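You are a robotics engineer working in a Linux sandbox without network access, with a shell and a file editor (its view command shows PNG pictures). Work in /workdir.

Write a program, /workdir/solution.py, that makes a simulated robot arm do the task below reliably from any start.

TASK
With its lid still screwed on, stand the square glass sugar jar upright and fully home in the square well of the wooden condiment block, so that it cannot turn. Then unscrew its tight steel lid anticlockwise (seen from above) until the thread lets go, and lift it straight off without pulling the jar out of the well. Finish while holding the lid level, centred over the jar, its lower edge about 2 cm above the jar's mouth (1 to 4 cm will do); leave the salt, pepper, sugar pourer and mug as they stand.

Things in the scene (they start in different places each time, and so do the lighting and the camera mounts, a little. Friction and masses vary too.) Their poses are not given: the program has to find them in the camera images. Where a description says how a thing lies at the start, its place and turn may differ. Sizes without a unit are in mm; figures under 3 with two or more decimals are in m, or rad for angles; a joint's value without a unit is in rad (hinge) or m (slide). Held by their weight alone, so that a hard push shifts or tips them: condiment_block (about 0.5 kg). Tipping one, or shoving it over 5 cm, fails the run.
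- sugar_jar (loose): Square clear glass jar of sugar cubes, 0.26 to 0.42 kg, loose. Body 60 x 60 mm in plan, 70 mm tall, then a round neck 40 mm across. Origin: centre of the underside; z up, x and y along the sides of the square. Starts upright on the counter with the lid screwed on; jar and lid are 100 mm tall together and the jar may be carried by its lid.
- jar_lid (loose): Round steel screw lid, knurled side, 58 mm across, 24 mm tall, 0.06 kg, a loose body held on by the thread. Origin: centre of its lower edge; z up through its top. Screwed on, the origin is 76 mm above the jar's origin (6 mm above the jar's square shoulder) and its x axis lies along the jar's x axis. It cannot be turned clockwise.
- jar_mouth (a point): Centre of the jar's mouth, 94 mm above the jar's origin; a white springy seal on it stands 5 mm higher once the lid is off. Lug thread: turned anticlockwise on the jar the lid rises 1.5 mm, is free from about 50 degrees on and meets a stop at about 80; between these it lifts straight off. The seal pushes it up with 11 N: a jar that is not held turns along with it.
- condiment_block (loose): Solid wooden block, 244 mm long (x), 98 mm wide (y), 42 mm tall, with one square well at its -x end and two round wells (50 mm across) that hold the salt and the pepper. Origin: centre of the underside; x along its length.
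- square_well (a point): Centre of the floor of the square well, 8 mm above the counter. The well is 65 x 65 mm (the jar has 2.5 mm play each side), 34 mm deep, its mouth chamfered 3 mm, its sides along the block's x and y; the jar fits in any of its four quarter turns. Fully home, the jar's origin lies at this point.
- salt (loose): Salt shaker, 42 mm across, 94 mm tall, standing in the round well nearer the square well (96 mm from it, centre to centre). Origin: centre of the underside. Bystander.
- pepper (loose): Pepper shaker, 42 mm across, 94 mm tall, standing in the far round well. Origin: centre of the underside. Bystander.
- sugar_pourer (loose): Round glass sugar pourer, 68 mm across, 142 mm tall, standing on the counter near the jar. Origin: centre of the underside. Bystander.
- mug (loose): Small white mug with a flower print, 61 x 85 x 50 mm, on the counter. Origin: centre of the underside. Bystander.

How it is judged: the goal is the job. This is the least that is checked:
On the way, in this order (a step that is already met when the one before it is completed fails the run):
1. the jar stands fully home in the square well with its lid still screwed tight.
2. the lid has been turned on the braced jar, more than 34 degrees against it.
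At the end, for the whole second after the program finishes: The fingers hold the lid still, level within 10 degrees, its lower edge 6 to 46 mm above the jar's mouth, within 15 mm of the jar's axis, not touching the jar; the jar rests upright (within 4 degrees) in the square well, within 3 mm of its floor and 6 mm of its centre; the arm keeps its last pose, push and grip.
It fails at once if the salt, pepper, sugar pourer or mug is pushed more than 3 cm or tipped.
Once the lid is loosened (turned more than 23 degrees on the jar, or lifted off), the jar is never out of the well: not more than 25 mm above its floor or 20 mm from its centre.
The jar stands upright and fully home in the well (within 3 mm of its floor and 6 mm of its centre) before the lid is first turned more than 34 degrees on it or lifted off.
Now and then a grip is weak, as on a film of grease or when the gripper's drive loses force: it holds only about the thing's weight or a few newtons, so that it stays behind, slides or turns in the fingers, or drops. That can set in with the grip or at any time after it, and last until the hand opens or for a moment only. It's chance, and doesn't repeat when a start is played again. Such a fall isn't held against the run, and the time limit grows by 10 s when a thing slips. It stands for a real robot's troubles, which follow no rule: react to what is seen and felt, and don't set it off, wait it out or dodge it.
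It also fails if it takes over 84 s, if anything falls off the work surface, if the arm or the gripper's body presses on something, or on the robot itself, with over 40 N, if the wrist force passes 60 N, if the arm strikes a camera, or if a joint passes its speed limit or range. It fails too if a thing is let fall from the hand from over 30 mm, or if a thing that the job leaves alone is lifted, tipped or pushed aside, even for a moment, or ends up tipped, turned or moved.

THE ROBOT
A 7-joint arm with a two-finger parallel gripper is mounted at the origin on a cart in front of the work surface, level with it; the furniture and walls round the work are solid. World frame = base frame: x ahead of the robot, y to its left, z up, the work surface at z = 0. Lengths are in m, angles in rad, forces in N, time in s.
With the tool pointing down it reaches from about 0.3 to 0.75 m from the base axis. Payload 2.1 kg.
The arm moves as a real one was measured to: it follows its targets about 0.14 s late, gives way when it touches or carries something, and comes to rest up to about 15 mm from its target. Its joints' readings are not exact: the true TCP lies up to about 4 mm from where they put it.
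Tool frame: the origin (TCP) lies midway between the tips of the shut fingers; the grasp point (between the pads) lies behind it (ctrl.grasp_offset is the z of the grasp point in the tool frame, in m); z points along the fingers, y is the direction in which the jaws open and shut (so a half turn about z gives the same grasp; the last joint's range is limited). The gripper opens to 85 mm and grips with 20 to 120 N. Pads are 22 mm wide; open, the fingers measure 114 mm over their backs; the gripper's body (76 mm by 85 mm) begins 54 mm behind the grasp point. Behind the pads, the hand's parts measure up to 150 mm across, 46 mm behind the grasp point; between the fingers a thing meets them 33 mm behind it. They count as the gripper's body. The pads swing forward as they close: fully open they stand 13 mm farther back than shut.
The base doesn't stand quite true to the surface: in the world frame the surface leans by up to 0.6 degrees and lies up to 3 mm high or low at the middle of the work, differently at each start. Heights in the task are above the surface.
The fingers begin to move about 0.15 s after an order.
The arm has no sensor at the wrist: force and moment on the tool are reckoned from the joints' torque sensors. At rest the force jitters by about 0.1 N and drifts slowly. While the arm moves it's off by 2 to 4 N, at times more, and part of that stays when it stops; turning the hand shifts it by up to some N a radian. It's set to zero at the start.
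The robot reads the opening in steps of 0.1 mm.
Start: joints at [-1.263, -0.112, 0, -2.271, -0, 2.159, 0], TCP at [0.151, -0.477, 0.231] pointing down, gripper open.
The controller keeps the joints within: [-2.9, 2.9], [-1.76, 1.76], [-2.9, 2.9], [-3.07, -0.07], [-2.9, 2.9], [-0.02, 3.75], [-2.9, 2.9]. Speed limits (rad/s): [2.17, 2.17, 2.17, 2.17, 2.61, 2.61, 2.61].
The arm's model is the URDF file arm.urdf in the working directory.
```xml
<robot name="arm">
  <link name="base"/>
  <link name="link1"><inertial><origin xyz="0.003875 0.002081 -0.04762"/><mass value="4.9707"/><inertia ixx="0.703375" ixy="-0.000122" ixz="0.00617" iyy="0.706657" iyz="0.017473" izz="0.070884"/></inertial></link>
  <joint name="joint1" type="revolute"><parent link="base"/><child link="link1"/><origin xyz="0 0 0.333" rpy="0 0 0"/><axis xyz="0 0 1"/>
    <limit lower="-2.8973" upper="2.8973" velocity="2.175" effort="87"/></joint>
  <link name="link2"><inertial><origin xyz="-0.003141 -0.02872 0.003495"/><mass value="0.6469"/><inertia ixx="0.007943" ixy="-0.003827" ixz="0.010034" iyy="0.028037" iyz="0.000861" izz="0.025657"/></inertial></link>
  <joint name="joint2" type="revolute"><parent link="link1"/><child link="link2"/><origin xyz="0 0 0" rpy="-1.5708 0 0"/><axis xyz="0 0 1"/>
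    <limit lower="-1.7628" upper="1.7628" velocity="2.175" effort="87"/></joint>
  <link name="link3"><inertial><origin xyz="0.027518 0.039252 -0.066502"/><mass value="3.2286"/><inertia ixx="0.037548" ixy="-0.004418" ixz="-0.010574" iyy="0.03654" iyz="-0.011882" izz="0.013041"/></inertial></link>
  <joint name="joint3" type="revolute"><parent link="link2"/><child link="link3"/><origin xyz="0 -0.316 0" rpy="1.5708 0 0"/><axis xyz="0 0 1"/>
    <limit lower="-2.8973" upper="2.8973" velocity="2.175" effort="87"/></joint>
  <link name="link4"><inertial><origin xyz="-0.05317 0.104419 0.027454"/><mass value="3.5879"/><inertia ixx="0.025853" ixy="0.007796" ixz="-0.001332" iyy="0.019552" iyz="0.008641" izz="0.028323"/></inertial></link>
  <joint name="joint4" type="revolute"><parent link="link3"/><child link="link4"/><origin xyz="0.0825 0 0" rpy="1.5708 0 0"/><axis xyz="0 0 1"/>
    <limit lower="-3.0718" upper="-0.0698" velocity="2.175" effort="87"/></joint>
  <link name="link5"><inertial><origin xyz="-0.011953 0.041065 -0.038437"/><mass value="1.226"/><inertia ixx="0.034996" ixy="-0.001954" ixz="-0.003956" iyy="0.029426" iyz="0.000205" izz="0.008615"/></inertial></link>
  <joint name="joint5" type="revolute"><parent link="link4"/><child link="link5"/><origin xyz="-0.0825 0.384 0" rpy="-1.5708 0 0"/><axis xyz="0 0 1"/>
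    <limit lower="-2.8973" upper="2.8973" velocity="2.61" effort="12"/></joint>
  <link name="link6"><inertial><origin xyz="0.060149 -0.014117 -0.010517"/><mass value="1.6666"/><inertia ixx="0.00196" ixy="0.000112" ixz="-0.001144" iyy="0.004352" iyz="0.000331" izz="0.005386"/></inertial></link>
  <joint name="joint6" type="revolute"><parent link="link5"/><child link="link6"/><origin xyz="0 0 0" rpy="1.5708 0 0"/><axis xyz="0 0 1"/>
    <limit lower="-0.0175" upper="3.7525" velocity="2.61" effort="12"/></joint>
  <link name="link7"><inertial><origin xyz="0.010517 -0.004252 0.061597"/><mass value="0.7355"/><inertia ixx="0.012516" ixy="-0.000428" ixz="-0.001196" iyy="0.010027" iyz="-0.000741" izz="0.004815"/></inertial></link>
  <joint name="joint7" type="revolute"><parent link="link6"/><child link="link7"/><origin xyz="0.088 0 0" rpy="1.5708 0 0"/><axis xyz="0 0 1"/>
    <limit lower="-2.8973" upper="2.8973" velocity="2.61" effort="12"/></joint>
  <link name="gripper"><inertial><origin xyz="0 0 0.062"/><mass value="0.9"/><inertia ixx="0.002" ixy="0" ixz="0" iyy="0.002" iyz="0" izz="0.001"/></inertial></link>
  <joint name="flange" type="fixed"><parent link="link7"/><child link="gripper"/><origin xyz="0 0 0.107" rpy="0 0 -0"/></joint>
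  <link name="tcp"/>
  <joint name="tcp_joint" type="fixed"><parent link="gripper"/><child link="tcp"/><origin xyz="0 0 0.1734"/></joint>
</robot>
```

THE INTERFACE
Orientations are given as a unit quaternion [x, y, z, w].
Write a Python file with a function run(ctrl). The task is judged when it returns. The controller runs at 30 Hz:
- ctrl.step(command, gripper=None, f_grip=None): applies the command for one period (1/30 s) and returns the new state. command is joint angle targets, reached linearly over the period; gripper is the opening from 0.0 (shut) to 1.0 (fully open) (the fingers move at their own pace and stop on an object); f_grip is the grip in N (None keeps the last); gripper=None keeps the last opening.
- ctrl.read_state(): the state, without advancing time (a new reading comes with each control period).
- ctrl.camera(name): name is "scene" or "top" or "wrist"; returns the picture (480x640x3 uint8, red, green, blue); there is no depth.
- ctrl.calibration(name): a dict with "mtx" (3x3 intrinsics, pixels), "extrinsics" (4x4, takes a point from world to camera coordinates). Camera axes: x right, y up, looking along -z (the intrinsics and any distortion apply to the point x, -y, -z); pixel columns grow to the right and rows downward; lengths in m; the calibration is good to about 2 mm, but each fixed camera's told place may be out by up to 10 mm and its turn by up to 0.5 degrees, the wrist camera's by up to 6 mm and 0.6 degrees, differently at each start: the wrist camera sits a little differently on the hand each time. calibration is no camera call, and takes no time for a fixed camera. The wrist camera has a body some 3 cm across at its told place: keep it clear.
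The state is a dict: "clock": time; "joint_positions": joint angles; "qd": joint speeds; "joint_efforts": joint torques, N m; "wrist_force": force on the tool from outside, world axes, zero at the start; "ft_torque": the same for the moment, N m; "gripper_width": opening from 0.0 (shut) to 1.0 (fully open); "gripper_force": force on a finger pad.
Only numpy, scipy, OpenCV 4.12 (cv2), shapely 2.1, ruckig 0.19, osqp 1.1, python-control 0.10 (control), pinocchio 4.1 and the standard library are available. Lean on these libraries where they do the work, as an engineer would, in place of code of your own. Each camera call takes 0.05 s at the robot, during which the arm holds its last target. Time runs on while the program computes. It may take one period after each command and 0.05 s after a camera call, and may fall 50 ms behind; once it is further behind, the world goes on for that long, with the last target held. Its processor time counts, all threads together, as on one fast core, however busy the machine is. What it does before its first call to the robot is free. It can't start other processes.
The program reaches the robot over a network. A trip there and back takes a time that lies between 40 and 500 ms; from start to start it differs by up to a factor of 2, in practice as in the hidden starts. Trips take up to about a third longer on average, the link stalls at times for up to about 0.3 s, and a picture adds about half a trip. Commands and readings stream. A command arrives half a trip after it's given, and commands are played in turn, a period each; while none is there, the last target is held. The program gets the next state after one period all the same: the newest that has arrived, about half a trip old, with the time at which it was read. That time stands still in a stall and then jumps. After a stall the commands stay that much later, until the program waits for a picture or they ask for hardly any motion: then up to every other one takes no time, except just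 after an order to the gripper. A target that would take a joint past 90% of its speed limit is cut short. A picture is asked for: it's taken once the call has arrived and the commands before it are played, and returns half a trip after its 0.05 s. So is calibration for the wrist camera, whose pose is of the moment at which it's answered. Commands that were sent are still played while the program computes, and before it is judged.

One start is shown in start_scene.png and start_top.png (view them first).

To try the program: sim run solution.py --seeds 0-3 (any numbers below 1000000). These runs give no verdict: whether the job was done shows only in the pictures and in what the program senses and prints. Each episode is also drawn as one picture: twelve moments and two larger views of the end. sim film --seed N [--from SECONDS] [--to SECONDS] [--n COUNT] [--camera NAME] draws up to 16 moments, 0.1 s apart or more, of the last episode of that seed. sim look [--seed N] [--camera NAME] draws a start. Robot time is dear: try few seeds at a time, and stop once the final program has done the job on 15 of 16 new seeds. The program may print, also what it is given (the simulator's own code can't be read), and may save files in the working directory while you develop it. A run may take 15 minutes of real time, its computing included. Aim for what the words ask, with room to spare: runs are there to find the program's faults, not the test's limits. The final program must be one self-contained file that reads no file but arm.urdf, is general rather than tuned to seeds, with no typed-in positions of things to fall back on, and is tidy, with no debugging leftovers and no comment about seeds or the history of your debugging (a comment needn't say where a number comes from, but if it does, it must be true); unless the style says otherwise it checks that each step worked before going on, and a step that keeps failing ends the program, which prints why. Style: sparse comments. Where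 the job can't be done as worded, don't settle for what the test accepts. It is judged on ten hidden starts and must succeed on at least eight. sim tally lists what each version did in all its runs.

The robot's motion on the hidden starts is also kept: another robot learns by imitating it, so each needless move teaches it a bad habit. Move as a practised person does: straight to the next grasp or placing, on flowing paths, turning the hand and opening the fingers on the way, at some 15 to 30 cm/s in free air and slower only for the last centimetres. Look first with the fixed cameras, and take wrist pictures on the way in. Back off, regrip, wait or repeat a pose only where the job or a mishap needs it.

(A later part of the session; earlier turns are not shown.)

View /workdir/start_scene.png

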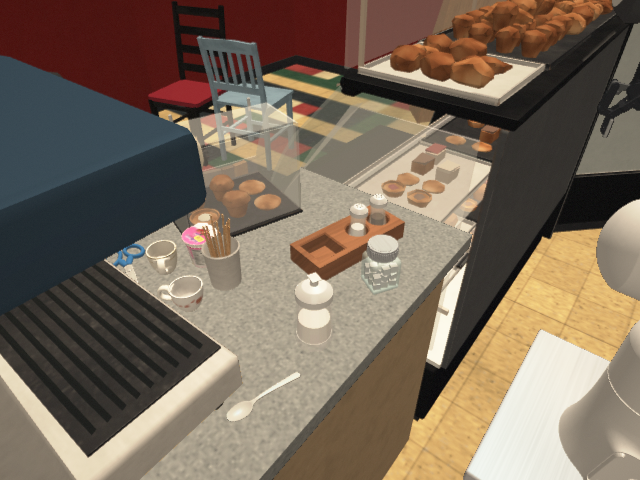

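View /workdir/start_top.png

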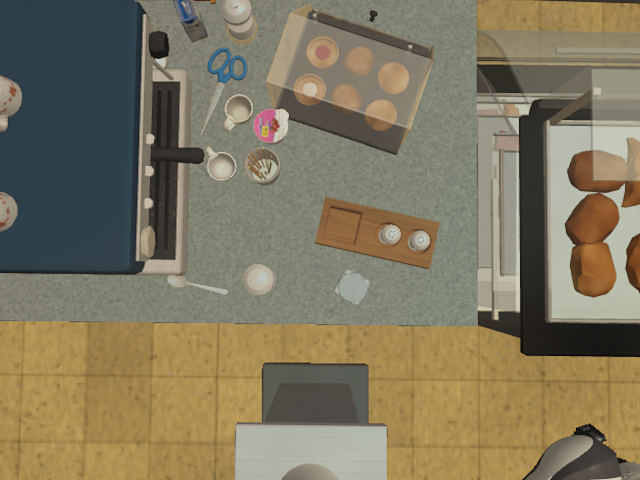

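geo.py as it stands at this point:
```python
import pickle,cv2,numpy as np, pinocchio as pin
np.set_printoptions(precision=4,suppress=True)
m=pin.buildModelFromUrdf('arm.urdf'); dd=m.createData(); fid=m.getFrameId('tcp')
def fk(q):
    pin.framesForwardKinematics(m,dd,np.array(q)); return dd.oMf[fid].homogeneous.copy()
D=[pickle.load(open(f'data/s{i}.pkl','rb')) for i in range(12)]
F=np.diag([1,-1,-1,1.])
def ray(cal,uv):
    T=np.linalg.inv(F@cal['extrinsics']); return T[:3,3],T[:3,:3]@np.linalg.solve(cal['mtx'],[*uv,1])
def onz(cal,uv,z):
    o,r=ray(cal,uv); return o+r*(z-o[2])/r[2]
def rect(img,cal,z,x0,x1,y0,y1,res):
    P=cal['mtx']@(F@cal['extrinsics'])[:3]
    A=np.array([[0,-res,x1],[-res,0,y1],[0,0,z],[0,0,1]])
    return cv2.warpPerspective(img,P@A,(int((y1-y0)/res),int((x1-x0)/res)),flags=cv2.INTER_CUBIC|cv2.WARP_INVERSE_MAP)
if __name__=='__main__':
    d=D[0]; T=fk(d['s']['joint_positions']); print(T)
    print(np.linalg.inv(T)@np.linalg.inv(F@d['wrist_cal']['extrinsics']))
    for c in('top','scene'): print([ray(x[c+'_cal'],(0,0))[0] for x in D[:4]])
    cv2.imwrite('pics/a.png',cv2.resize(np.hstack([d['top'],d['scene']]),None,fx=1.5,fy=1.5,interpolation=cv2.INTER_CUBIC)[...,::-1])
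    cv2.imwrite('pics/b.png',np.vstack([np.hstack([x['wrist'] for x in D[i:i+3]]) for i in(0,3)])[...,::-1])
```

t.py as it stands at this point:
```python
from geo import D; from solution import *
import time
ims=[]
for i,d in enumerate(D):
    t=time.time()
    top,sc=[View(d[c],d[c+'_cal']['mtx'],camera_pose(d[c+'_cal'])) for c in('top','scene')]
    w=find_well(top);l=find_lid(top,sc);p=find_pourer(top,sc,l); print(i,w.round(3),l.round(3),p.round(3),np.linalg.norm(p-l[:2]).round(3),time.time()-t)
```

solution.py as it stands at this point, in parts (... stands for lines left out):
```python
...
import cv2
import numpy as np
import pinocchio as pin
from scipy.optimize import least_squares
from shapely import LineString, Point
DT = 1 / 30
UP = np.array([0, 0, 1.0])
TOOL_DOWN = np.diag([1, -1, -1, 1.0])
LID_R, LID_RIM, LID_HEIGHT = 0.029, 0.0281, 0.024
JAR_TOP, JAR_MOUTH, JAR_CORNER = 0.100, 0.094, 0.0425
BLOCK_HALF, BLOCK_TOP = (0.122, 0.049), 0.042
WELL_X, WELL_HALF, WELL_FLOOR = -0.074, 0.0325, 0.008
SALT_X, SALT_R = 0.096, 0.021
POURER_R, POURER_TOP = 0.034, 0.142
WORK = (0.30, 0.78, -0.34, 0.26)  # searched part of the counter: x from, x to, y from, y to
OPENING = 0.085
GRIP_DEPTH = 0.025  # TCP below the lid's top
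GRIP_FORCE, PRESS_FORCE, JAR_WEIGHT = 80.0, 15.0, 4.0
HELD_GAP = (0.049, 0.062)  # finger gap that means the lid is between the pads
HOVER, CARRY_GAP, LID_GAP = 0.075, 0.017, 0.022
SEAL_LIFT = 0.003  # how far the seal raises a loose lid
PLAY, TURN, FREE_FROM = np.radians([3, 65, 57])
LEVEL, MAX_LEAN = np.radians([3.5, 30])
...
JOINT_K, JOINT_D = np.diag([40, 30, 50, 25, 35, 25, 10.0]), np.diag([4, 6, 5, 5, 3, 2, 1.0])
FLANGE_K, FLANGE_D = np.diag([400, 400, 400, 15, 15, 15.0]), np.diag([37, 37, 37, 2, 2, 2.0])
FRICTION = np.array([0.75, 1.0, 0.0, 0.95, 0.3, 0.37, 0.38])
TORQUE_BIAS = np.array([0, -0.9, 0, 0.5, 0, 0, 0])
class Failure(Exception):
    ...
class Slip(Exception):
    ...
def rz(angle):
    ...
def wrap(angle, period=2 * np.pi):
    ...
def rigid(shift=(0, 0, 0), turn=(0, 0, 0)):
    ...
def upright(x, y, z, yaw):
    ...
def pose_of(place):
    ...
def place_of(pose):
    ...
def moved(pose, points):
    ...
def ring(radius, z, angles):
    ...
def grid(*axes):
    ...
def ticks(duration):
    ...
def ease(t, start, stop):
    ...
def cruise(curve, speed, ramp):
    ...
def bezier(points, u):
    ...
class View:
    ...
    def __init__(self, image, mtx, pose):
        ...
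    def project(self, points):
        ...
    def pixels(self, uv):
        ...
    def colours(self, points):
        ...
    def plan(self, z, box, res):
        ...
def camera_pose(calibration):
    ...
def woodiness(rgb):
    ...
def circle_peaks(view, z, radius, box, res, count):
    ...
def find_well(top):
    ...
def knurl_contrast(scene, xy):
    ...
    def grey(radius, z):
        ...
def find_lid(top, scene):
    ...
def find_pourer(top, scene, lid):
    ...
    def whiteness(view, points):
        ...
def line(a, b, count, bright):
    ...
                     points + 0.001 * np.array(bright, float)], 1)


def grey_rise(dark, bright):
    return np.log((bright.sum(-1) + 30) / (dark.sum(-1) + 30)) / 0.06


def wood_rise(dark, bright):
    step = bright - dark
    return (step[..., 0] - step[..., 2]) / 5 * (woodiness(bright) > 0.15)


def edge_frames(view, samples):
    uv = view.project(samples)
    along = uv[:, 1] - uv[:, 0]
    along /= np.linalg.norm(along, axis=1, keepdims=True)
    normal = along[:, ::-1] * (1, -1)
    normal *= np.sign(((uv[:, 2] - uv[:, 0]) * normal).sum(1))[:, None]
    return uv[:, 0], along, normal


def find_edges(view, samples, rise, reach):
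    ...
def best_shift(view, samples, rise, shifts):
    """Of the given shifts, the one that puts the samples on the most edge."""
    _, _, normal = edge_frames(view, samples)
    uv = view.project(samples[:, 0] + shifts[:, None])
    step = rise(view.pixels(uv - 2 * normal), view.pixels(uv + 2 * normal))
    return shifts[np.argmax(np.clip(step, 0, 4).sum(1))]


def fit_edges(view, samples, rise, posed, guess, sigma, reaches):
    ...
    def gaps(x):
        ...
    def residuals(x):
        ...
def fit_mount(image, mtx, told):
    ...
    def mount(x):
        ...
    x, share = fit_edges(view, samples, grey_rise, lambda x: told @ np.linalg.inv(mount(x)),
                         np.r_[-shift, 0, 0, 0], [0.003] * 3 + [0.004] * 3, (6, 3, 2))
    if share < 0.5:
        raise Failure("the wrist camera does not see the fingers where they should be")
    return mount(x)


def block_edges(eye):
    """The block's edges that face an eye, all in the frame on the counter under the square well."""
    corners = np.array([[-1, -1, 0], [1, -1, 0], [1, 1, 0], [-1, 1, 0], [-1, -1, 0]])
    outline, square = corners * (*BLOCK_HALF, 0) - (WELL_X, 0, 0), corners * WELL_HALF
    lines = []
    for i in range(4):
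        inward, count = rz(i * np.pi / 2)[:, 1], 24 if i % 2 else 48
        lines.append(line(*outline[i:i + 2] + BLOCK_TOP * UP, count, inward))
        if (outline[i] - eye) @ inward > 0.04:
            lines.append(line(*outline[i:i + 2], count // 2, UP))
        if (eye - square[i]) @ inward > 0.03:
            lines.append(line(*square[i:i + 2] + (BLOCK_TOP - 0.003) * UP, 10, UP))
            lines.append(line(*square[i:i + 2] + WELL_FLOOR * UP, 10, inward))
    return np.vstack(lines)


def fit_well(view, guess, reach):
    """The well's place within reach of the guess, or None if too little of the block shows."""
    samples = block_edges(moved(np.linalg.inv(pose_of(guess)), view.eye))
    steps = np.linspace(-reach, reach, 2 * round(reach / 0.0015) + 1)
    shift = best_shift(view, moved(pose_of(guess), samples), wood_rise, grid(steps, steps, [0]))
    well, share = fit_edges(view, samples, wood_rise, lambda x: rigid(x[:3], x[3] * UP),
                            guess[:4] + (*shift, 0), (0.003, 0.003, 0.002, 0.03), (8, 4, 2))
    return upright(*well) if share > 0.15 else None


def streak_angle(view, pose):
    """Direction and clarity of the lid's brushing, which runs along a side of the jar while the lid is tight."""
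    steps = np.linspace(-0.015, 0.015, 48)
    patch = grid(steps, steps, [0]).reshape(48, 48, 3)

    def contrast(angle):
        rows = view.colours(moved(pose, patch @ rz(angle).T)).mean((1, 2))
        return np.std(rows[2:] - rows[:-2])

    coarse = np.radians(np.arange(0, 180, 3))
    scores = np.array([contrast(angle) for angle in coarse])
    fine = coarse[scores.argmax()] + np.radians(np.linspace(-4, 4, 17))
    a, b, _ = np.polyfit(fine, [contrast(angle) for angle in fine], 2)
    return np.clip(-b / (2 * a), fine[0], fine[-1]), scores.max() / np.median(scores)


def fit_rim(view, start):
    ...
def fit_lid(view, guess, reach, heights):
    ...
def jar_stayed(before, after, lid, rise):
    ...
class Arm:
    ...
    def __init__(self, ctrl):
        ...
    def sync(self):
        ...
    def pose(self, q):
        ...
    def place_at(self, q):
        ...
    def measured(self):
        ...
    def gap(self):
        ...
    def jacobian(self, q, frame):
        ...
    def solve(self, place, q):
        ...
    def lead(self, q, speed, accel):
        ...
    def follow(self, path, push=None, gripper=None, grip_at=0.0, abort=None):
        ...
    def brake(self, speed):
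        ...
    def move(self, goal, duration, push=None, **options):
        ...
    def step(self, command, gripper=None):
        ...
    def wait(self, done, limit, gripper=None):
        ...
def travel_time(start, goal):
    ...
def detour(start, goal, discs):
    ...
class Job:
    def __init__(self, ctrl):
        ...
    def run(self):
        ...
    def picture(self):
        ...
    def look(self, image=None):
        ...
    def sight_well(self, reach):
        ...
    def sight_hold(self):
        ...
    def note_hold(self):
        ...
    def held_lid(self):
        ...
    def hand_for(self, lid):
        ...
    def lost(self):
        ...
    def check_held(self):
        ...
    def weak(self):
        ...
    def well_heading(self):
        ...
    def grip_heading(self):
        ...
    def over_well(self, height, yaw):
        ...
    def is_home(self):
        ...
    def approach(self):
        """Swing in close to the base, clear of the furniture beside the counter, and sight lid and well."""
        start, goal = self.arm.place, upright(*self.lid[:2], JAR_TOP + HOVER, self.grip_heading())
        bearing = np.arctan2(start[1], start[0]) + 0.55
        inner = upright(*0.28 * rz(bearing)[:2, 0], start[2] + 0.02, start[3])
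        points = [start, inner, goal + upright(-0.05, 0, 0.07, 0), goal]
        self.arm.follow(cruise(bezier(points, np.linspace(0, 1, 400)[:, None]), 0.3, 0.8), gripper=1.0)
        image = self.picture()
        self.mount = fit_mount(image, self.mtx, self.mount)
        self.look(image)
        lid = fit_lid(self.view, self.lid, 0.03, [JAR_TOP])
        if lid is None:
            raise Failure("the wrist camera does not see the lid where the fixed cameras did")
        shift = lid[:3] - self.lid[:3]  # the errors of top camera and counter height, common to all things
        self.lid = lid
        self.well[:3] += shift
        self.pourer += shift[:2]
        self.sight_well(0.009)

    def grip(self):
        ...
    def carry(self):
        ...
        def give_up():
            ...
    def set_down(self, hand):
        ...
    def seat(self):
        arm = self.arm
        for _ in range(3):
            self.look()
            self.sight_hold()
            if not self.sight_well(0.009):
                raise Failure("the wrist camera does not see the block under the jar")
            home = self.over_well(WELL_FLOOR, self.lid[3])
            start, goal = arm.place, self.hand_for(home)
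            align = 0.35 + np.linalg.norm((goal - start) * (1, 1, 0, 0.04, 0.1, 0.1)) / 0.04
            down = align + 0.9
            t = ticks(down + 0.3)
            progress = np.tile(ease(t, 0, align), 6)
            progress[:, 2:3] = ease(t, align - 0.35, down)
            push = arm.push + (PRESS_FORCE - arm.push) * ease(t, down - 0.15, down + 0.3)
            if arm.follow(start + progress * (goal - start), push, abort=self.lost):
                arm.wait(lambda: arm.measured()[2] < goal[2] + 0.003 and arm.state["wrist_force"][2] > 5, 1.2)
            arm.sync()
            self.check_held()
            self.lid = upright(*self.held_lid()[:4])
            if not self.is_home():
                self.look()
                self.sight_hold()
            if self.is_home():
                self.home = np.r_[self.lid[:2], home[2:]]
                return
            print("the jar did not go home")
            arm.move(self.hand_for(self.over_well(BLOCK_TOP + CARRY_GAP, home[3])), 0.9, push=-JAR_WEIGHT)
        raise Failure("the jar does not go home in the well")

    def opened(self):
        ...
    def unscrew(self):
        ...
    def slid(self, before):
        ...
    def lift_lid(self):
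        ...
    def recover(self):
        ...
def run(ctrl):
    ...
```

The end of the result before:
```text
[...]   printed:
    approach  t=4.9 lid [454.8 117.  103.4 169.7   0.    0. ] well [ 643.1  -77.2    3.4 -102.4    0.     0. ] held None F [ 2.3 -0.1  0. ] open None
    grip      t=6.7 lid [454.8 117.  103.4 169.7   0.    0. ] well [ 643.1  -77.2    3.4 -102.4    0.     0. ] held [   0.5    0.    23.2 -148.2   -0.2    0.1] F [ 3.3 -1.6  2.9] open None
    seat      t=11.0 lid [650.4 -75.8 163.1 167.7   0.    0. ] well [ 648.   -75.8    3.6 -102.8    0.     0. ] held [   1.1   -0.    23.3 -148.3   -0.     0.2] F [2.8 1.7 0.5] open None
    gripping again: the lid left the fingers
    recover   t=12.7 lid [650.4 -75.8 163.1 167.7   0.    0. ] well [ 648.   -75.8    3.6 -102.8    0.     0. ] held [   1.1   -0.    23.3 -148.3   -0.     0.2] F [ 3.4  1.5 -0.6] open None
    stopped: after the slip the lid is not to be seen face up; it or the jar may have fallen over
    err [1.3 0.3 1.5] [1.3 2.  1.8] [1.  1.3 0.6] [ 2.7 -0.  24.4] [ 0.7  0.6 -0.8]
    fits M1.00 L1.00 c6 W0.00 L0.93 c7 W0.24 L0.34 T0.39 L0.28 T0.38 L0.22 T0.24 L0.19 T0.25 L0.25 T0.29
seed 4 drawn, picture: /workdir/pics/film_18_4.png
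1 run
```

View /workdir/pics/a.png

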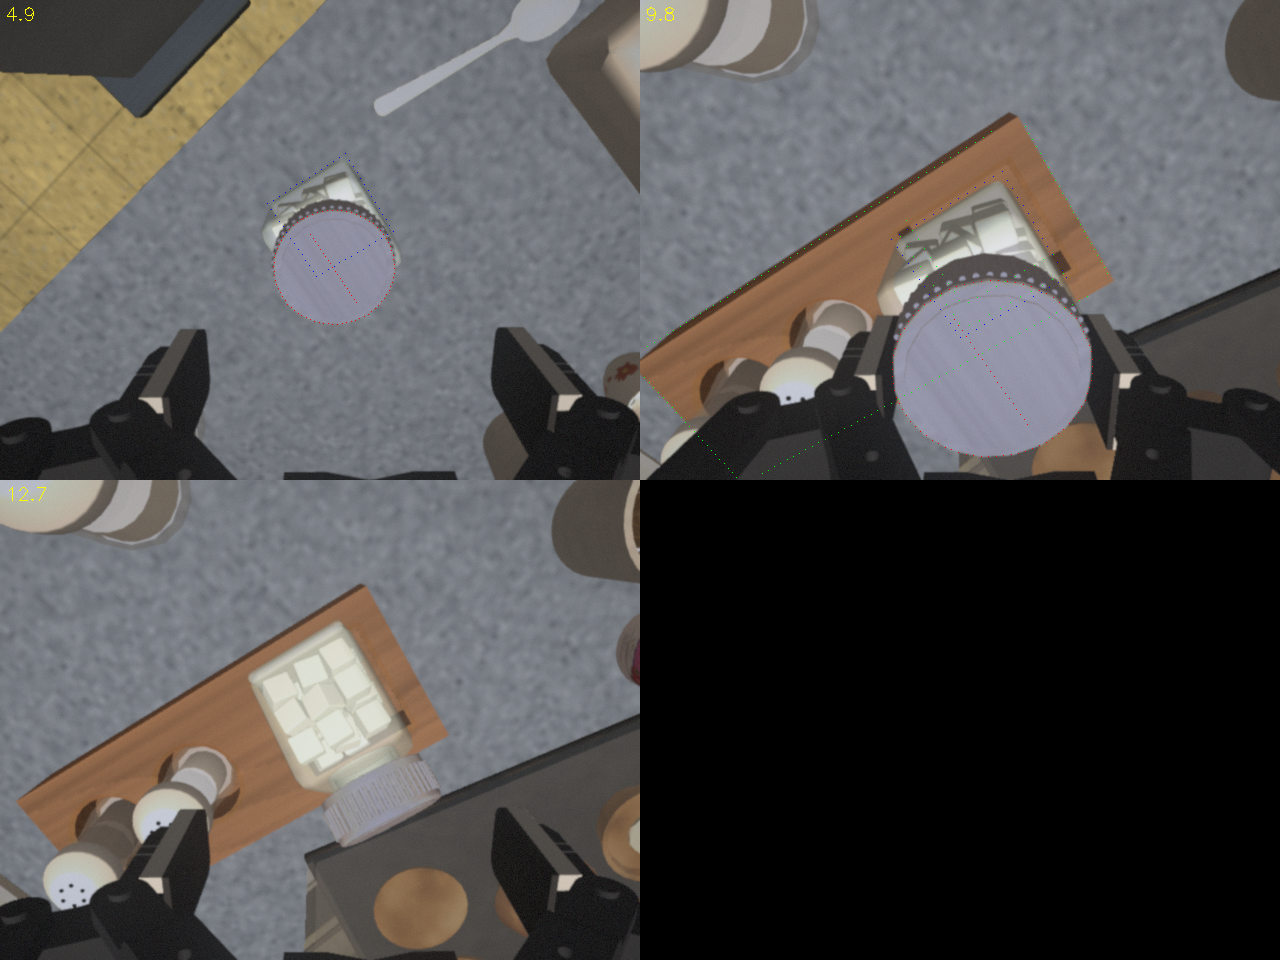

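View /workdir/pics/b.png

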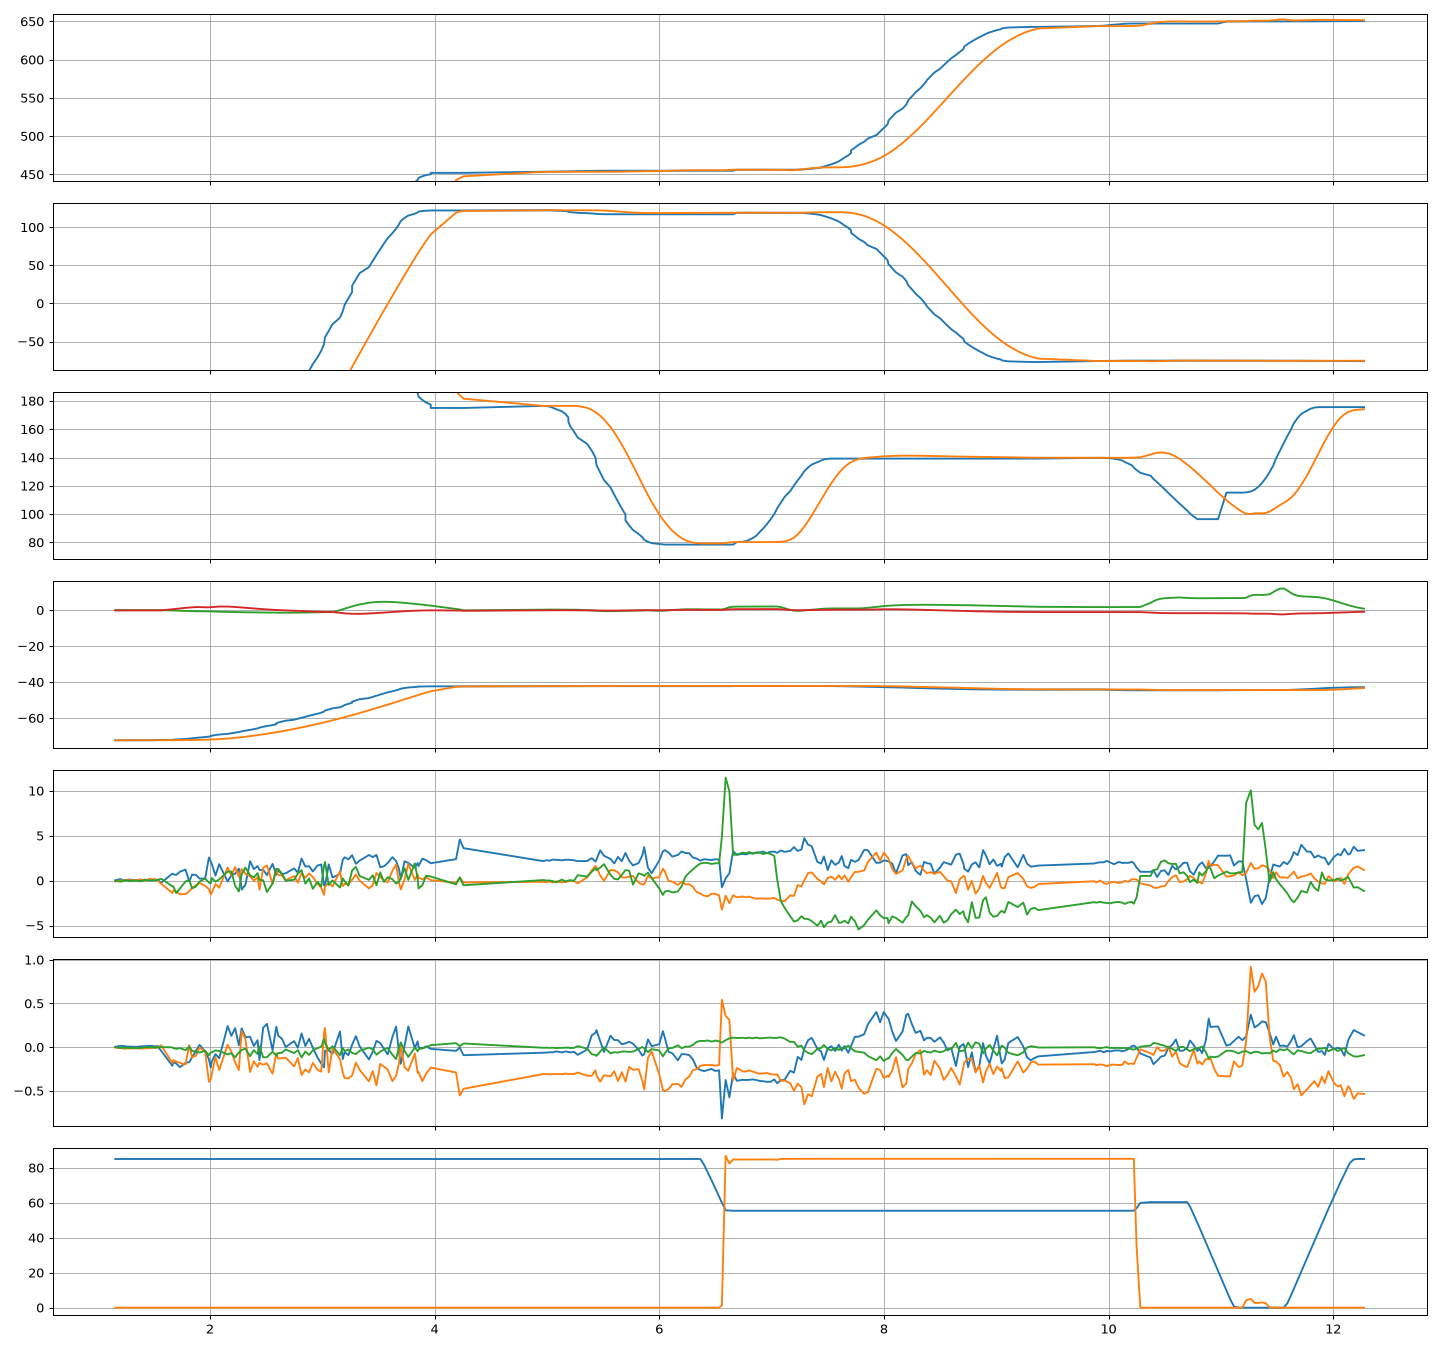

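```bash
cd /workdir; cat > t.py <<'E'
import pickle; from solution import *; from geo import fk,D
u=np.array([1e3,1e3,1e3,57.3]); np.set_printoptions(precision=1,suppress=True)
for s in range(1,5):
    L=pickle.load(open(f'data/run{s}.pkl','rb')); d=D[s]
    top,sc=[View(d[c],d[c+'_cal']['mtx'],camera_pose(d[c+'_cal'])) for c in('top','scene')]
    w=find_well(top); l=find_lid(top,sc); w2=fit_well(top,w,.006)
    S=block_edges(moved(np.linalg.inv(pose_of(w)),top.eye))
    w3,sh=fit_edges(top,S,wood_rise,lambda x: rigid(x[:3], x[3] * UP),w[:4],(.003,.003,1e-4,.03),(3,2))
    l2,sh2=fit_rim(top,l[:3])
    print(s,'top',w[:4]*u,w2[:4]*u,w3*u,sh,'lid',l[:4]*u,l2[:4]*u,'wrist lid',L['lids'][0][4][:4]*u)
    for i,g,r,o in L['wells']:
        im,q,t=L['pics'][i]; v=View(im,L['mtx'],fk(q)@L['mount'])
        o2=fit_well(v,g,.018); print('   ',i,g[:4]*u,None if o is None else o[:4]*u,None if o2 is None else o2[:4]*u)
im,q,t=L['pics'][1]; v=View(im,L['mtx'],fk(q)@L['mount']); big=cv2.resize(im[90:400,:500],None,fx=3,fy=3,interpolation=cv2.INTER_CUBIC)
for w,c in ((L['wells'][1][3],(0,255,0)),(L['wells'][1][1],(0,0,255))):
  for p in v.project(moved(pose_of(w),block_edges(moved(np.linalg.inv(pose_of(w)),v.eye))[:,0])): cv2.circle(big,tuple(((p-[0,90]+.5)*3).astype(int)),2,c,-1)
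cv2.imwrite('pics/a.png',big[...,::-1])
E
python3 t.py
```

View /workdir/pics/a.png

```text
1 top [584.  -64.7   0.  -77.1] [584.7 -64.7  -2.4 -77.2] [584.5 -64.5  -0.  -77.2] 1.0 lid [446. 126. 100.   0.] [445.8 128.3  93.9   0. ] wrist lid [450.8 116.8  99.7 176.3]
    0 [588.8 -73.9   0.  -77.1] None None
    1 [588.8 -73.9   0.  -77.1] [592.4 -74.3  -1.2 -77. ] [592.4 -74.3  -1.2 -77. ]
    2 [592.4 -74.3  -1.2 -77. ] [590.8 -72.7  -1.4 -77. ] [590.8 -72.7  -1.4 -77. ]
2 top [ 610.2  -50.1    0.  -102. ] [ 611.1  -50.1    2.1 -101.9] [ 611.4  -50.2    0.  -101.9] 0.9663461538461539 lid [472. -70. 100.   0.] [471.4 -69.6 103.4   0. ] wrist lid [463.3 -70.6  98.4  10.4]
    0 [ 601.3  -50.6    0.  -102. ] [ 603.   -50.4   -2.2 -101.8] [ 603.   -50.4   -2.2 -101.8]
    1 [ 603.   -50.4   -2.2 -101.8] [ 602.4  -48.7   -0.1 -101.6] [ 602.4  -48.7   -0.1 -101.6]
    2 [ 602.4  -48.7   -0.1 -101.6] [ 602.9  -49.1   -1.3 -101.7] [ 602.9  -49.1   -1.3 -101.7]
3 top [577.1 -33.    0.  -87.6] [577.5 -32.8   1.4 -87.6] [577.7 -32.9   0.  -87.6] 0.9385964912280702 lid [472.  70. 100.   0.] [471.3  69.6  92.5   0. ] wrist lid [469.5  77.9  95.6  39.1]
    0 [574.6 -25.    0.  -87.6] [575.6 -22.8  -2.6 -87.7] [575.6 -22.8  -2.6 -87.7]
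    1 [575.6 -22.8  -2.6 -87.7] [575.7 -22.9  -2.7 -87.7] [575.7 -22.9  -2.7 -87.7]
    2 [575.7 -22.9  -2.7 -87.7] [577.2 -21.8  -1.7 -87.6] [577.2 -21.8  -1.7 -87.6]
    3 [577.2 -21.8  -1.7 -87.6] [576.1 -15.8  -2.6 -87.6] [576.1 -15.8  -2.6 -87.6]
4 top [ 640.3  -72.2    0.  -102.4] [ 642.3  -73.1   -4.6 -102.3] [ 641.5  -72.8   -0.  -102.3] 0.8653846153846154 lid [452. 122. 100.   0.] [451.9 122.3  98.2   0. ] wrist lid [454.8 117.  103.4 169.7]
    0 [ 643.1  -77.2    3.4 -102.4] None None
    1 [ 643.1  -77.2    3.4 -102.4] [ 648.   -75.8    3.6 -102.8] [ 648.   -75.8    3.6 -102.8]
```

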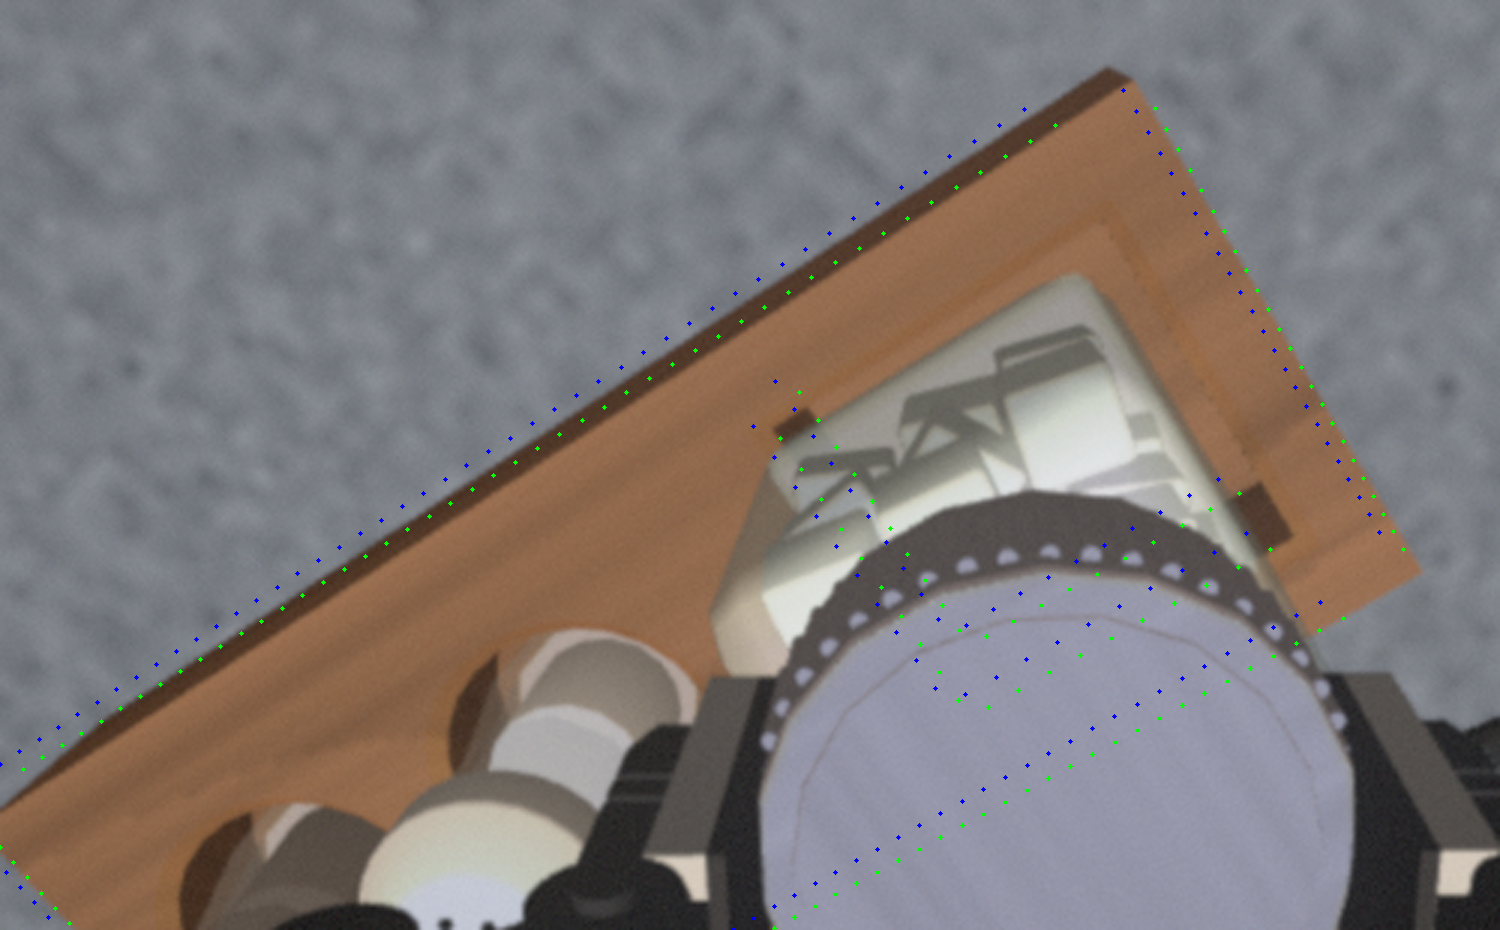

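```bash
cd /workdir; cat > ed.py <<'E'
s=open('solution.py').read()
def rep(a,b):
    global s
    assert s.count(a)==1,(s.count(a),a); s=s.replace(a,b)
def between(a,b,new):
    global s
    i=s.index(a); j=s.index(b,i) if b else len(s); s=s[:i]+new+s[j:]
between("def wood_rise","def edge_frames","")
rep('''    uv = view.project(samples[:, 0] + shifts[:, None])
    step = rise(view.pixels(uv - 2 * normal), view.pixels(uv + 2 * normal))
    return shifts[np.argmax(np.clip(step, 0, 4).sum(1))]''','''    uv = view.project(samples[:, :1] + shifts)
    step = rise(view.pixels(uv - 2 * normal[:, None]), view.pixels(uv + 2 * normal[:, None]))
    return shifts[np.argmax(np.clip(step, 0, 4).sum(0))]''')
between("def block_edges","def streak_angle",'''def block_edges(eye):
    """The block's edges that an eye sees, all in the well's frame, and which have wood on both sides."""
    corners = np.array([[-1, -1, 0], [1, -1, 0], [1, 1, 0], [-1, 1, 0], [-1, -1, 0]])
    outline, square = corners * (*BLOCK_HALF, 0) - (WELL_X, 0, 0), corners * WELL_HALF
    outer, inner = [], []
    for i in range(4):
        side, wall = outline[i:i + 2], square[i:i + 2]
        inward, count = rz(i * np.pi / 2)[:, 1], 24 if i % 2 else 48
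        slant = (side[0] - eye) @ inward / eye[2]
        if slant > 0.05:
            outer.append(line(*side, count // 2, UP))
            inner.append(line(*side + BLOCK_TOP * UP, count, inward))
        else:
            outer.append(line(*side + BLOCK_TOP * (0.5 if slant > 0 else 1) * UP, count, inward))
        if (eye - wall[0]) @ inward / eye[2] > 0.1:
            inner += [line(*wall + (BLOCK_TOP - 0.003) * UP, 10, UP), line(*wall + WELL_FLOOR * UP, 10, inward)]
    samples = np.vstack(outer + inner)
    return samples, np.arange(len(samples)) >= sum(map(len, outer))


def fit_well(view, guess, reach):
    """The well's place within reach of the guess, or None if too little of the block shows."""
    samples, inner = block_edges(moved(np.linalg.inv(pose_of(guess)), view.eye))

    def rise(dark, bright):
        step = bright - dark
        expected = (woodiness(bright) > 0.2) & np.where(inner[:, None], woodiness(dark) > 0.2, woodiness(dark) < 0.3)
        return (step[..., 0] - step[..., 2]) / 5 * expected

    steps = np.linspace(-reach, reach, 2 * round(reach / 0.001) + 1)
    shift = best_shift(view, moved(pose_of(guess), samples), rise, grid(steps, steps, [0]))
    well, share = fit_edges(view, samples, rise, lambda x: rigid(x[:3], x[3] * UP),
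                            guess[:4] + (*shift, 0), (0.003, 0.003, 0.002, 0.03), (5, 3, 2))
    return upright(*well) if share > 0.2 else None


''')
rep("if not self.sight_well(0.009):","if not self.sight_well(0.013):")
s=s.replace("self.sight_well(0.009)","self.sight_well(0.01)")
rep('''arm.state["wrist_force"][2] > 5, 1.2)
            arm.sync()
''','''arm.state["wrist_force"][2] > 5, 1.2)
                arm.sync()
''')
open('solution.py','w').write(s)
E
python3 ed.py; sed -i 's/v.eye))\[:,0\]/v.eye))[0][:,0]/' show.py
cat > t.py <<'E'
import pickle,time,sys; import solution as S; from solution import *; from geo import fk,D
u=np.array([1e3,1e3,1e3,57.3]); np.set_printoptions(precision=1,suppress=True)
fe=S.fit_edges; Q=[]
def f(*a):
    o=fe(*a); Q.append(o[1]); return o
S.fit_edges=f; rng=np.random.default_rng(0)
for s in map(int,sys.argv[1:]):
    L=pickle.load(open(f'data/run{s}.pkl','rb'))
    for i,g,r,o in L['wells']:
        im,q,t=L['pics'][i]; v=View(im,L['mtx'],fk(q)@L['mount']); t=time.time()
        o2=fit_well(v,g,.013); t=time.time()-t; sh=Q[-1]
        if o2 is None: print(s,i,None,sh); continue
        E=[fit_well(v,o2+np.r_[rng.uniform(-1,1,4)*[.009,.009,.005,.012],0,0],.013) for k in range(12)]
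        w=woodiness(v.image); 
        print(s,i,g[:4]*u,o2[:4]*u,'%.2f %.2fs'%(sh,t),'spread',np.abs([e[:4]-o2[:4] for e in E if e is not None]).max(0)*u,sum(e is None for e in E),'wood',(np.percentile(w,30)*100).round(),(np.median(w[w>.22])*100).round())
E
python3 t.py 1 2 3 4
```

```text
1 0 None 0.06363636363636363
1 1 [588.8 -73.9   0.  -77.1] [592.4 -74.3  -1.1 -77. ] 0.53 0.06s spread [0.  0.  0.1 0. ] 0 wood 4.0 36.0
1 2 [592.4 -74.3  -1.2 -77. ] [590.8 -72.7  -1.4 -77. ] 0.34 0.04s spread [ 4.2 18.1  0.   0. ] 1 wood 4.0 36.0
2 0 [ 601.3  -50.6    0.  -102. ] [ 603.   -50.4   -2.2 -101.8] 0.71 0.06s spread [0. 0. 0. 0.] 0 wood 1.0 32.0
2 1 [ 603.   -50.4   -2.2 -101.8] [ 602.7  -49.8   -1.1 -101.6] 0.43 0.05s spread [0.5 1.  1.  0.1] 0 wood 1.0 35.0
2 2 [ 602.4  -48.7   -0.1 -101.6] [ 602.9  -49.1   -1.4 -101.7] 0.42 0.04s spread [0. 0. 0. 0.] 0 wood 1.0 34.0
3 0 [574.6 -25.    0.  -87.6] [575.7 -22.8  -2.6 -87.7] 0.54 0.05s spread [0.1 0.1 0.2 0. ] 0 wood 6.0 32.0
3 1 [575.6 -22.8  -2.6 -87.7] [575.7 -22.9  -2.7 -87.7] 0.48 0.04s spread [0.1 0.1 0.2 0. ] 0 wood 6.0 32.0
3 2 [575.7 -22.9  -2.7 -87.7] [577.2 -21.8  -1.8 -87.6] 0.39 0.04s spread [0.4 8.5 0.1 0. ] 0 wood 6.0 36.0
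3 3 [577.2 -21.8  -1.7 -87.6] [576.  -14.8  -2.6 -87.6] 0.32 0.03s spread [ 0.7 16.9  0.   0. ] 2 wood 6.0 35.0
4 0 None 0.0
4 1 [ 643.1  -77.2    3.4 -102.4] [ 649.1  -75.9    3.3 -101.9] 0.51 0.05s spread [0.  0.1 0.1 0. ] 0 wood -4.0 29.0
```

```bash
cd /workdir; cat > t2.py <<'E'
import pickle; import solution as S; from solution import *; from geo import fk
L=pickle.load(open('data/run3.pkl','rb')); i,g,r,o=L['wells'][2]; im,q,t=L['pics'][i]; v=View(im,L['mtx'],fk(q)@L['mount'])
rng=np.random.default_rng(0); big=cv2.resize(im[130:360,220:500],None,fx=4,fy=4,interpolation=cv2.INTER_CUBIC)
for k in range(30):
    e=fit_well(v,o+np.r_[rng.uniform(-1,1,4)*[.009,.009,.005,.012],0,0],.013)
    if abs(e-o)[1]>.002: print((e-o)*1e3); bad=e
for w,c in ((o,(0,255,0)),(bad,(0,0,255))):
  for p in v.project(moved(pose_of(w),block_edges(moved(np.linalg.inv(pose_of(w)),v.eye))[0][:,0])): cv2.circle(big,tuple(((p-[220,130]+.5)*4).astype(int)),2,c,-1)
cv2.imwrite('pics/a.png',big[...,::-1])
E
python3 t2.py
```

View /workdir/pics/a.png

```text
Traceback (most recent call last):
  File "/workdir/t2.py", line 7, in <module>
    for w,c in ((o,(0,255,0)),(bad,(0,0,255))):
                               ^^^
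NameError: name 'bad' is not defined
```

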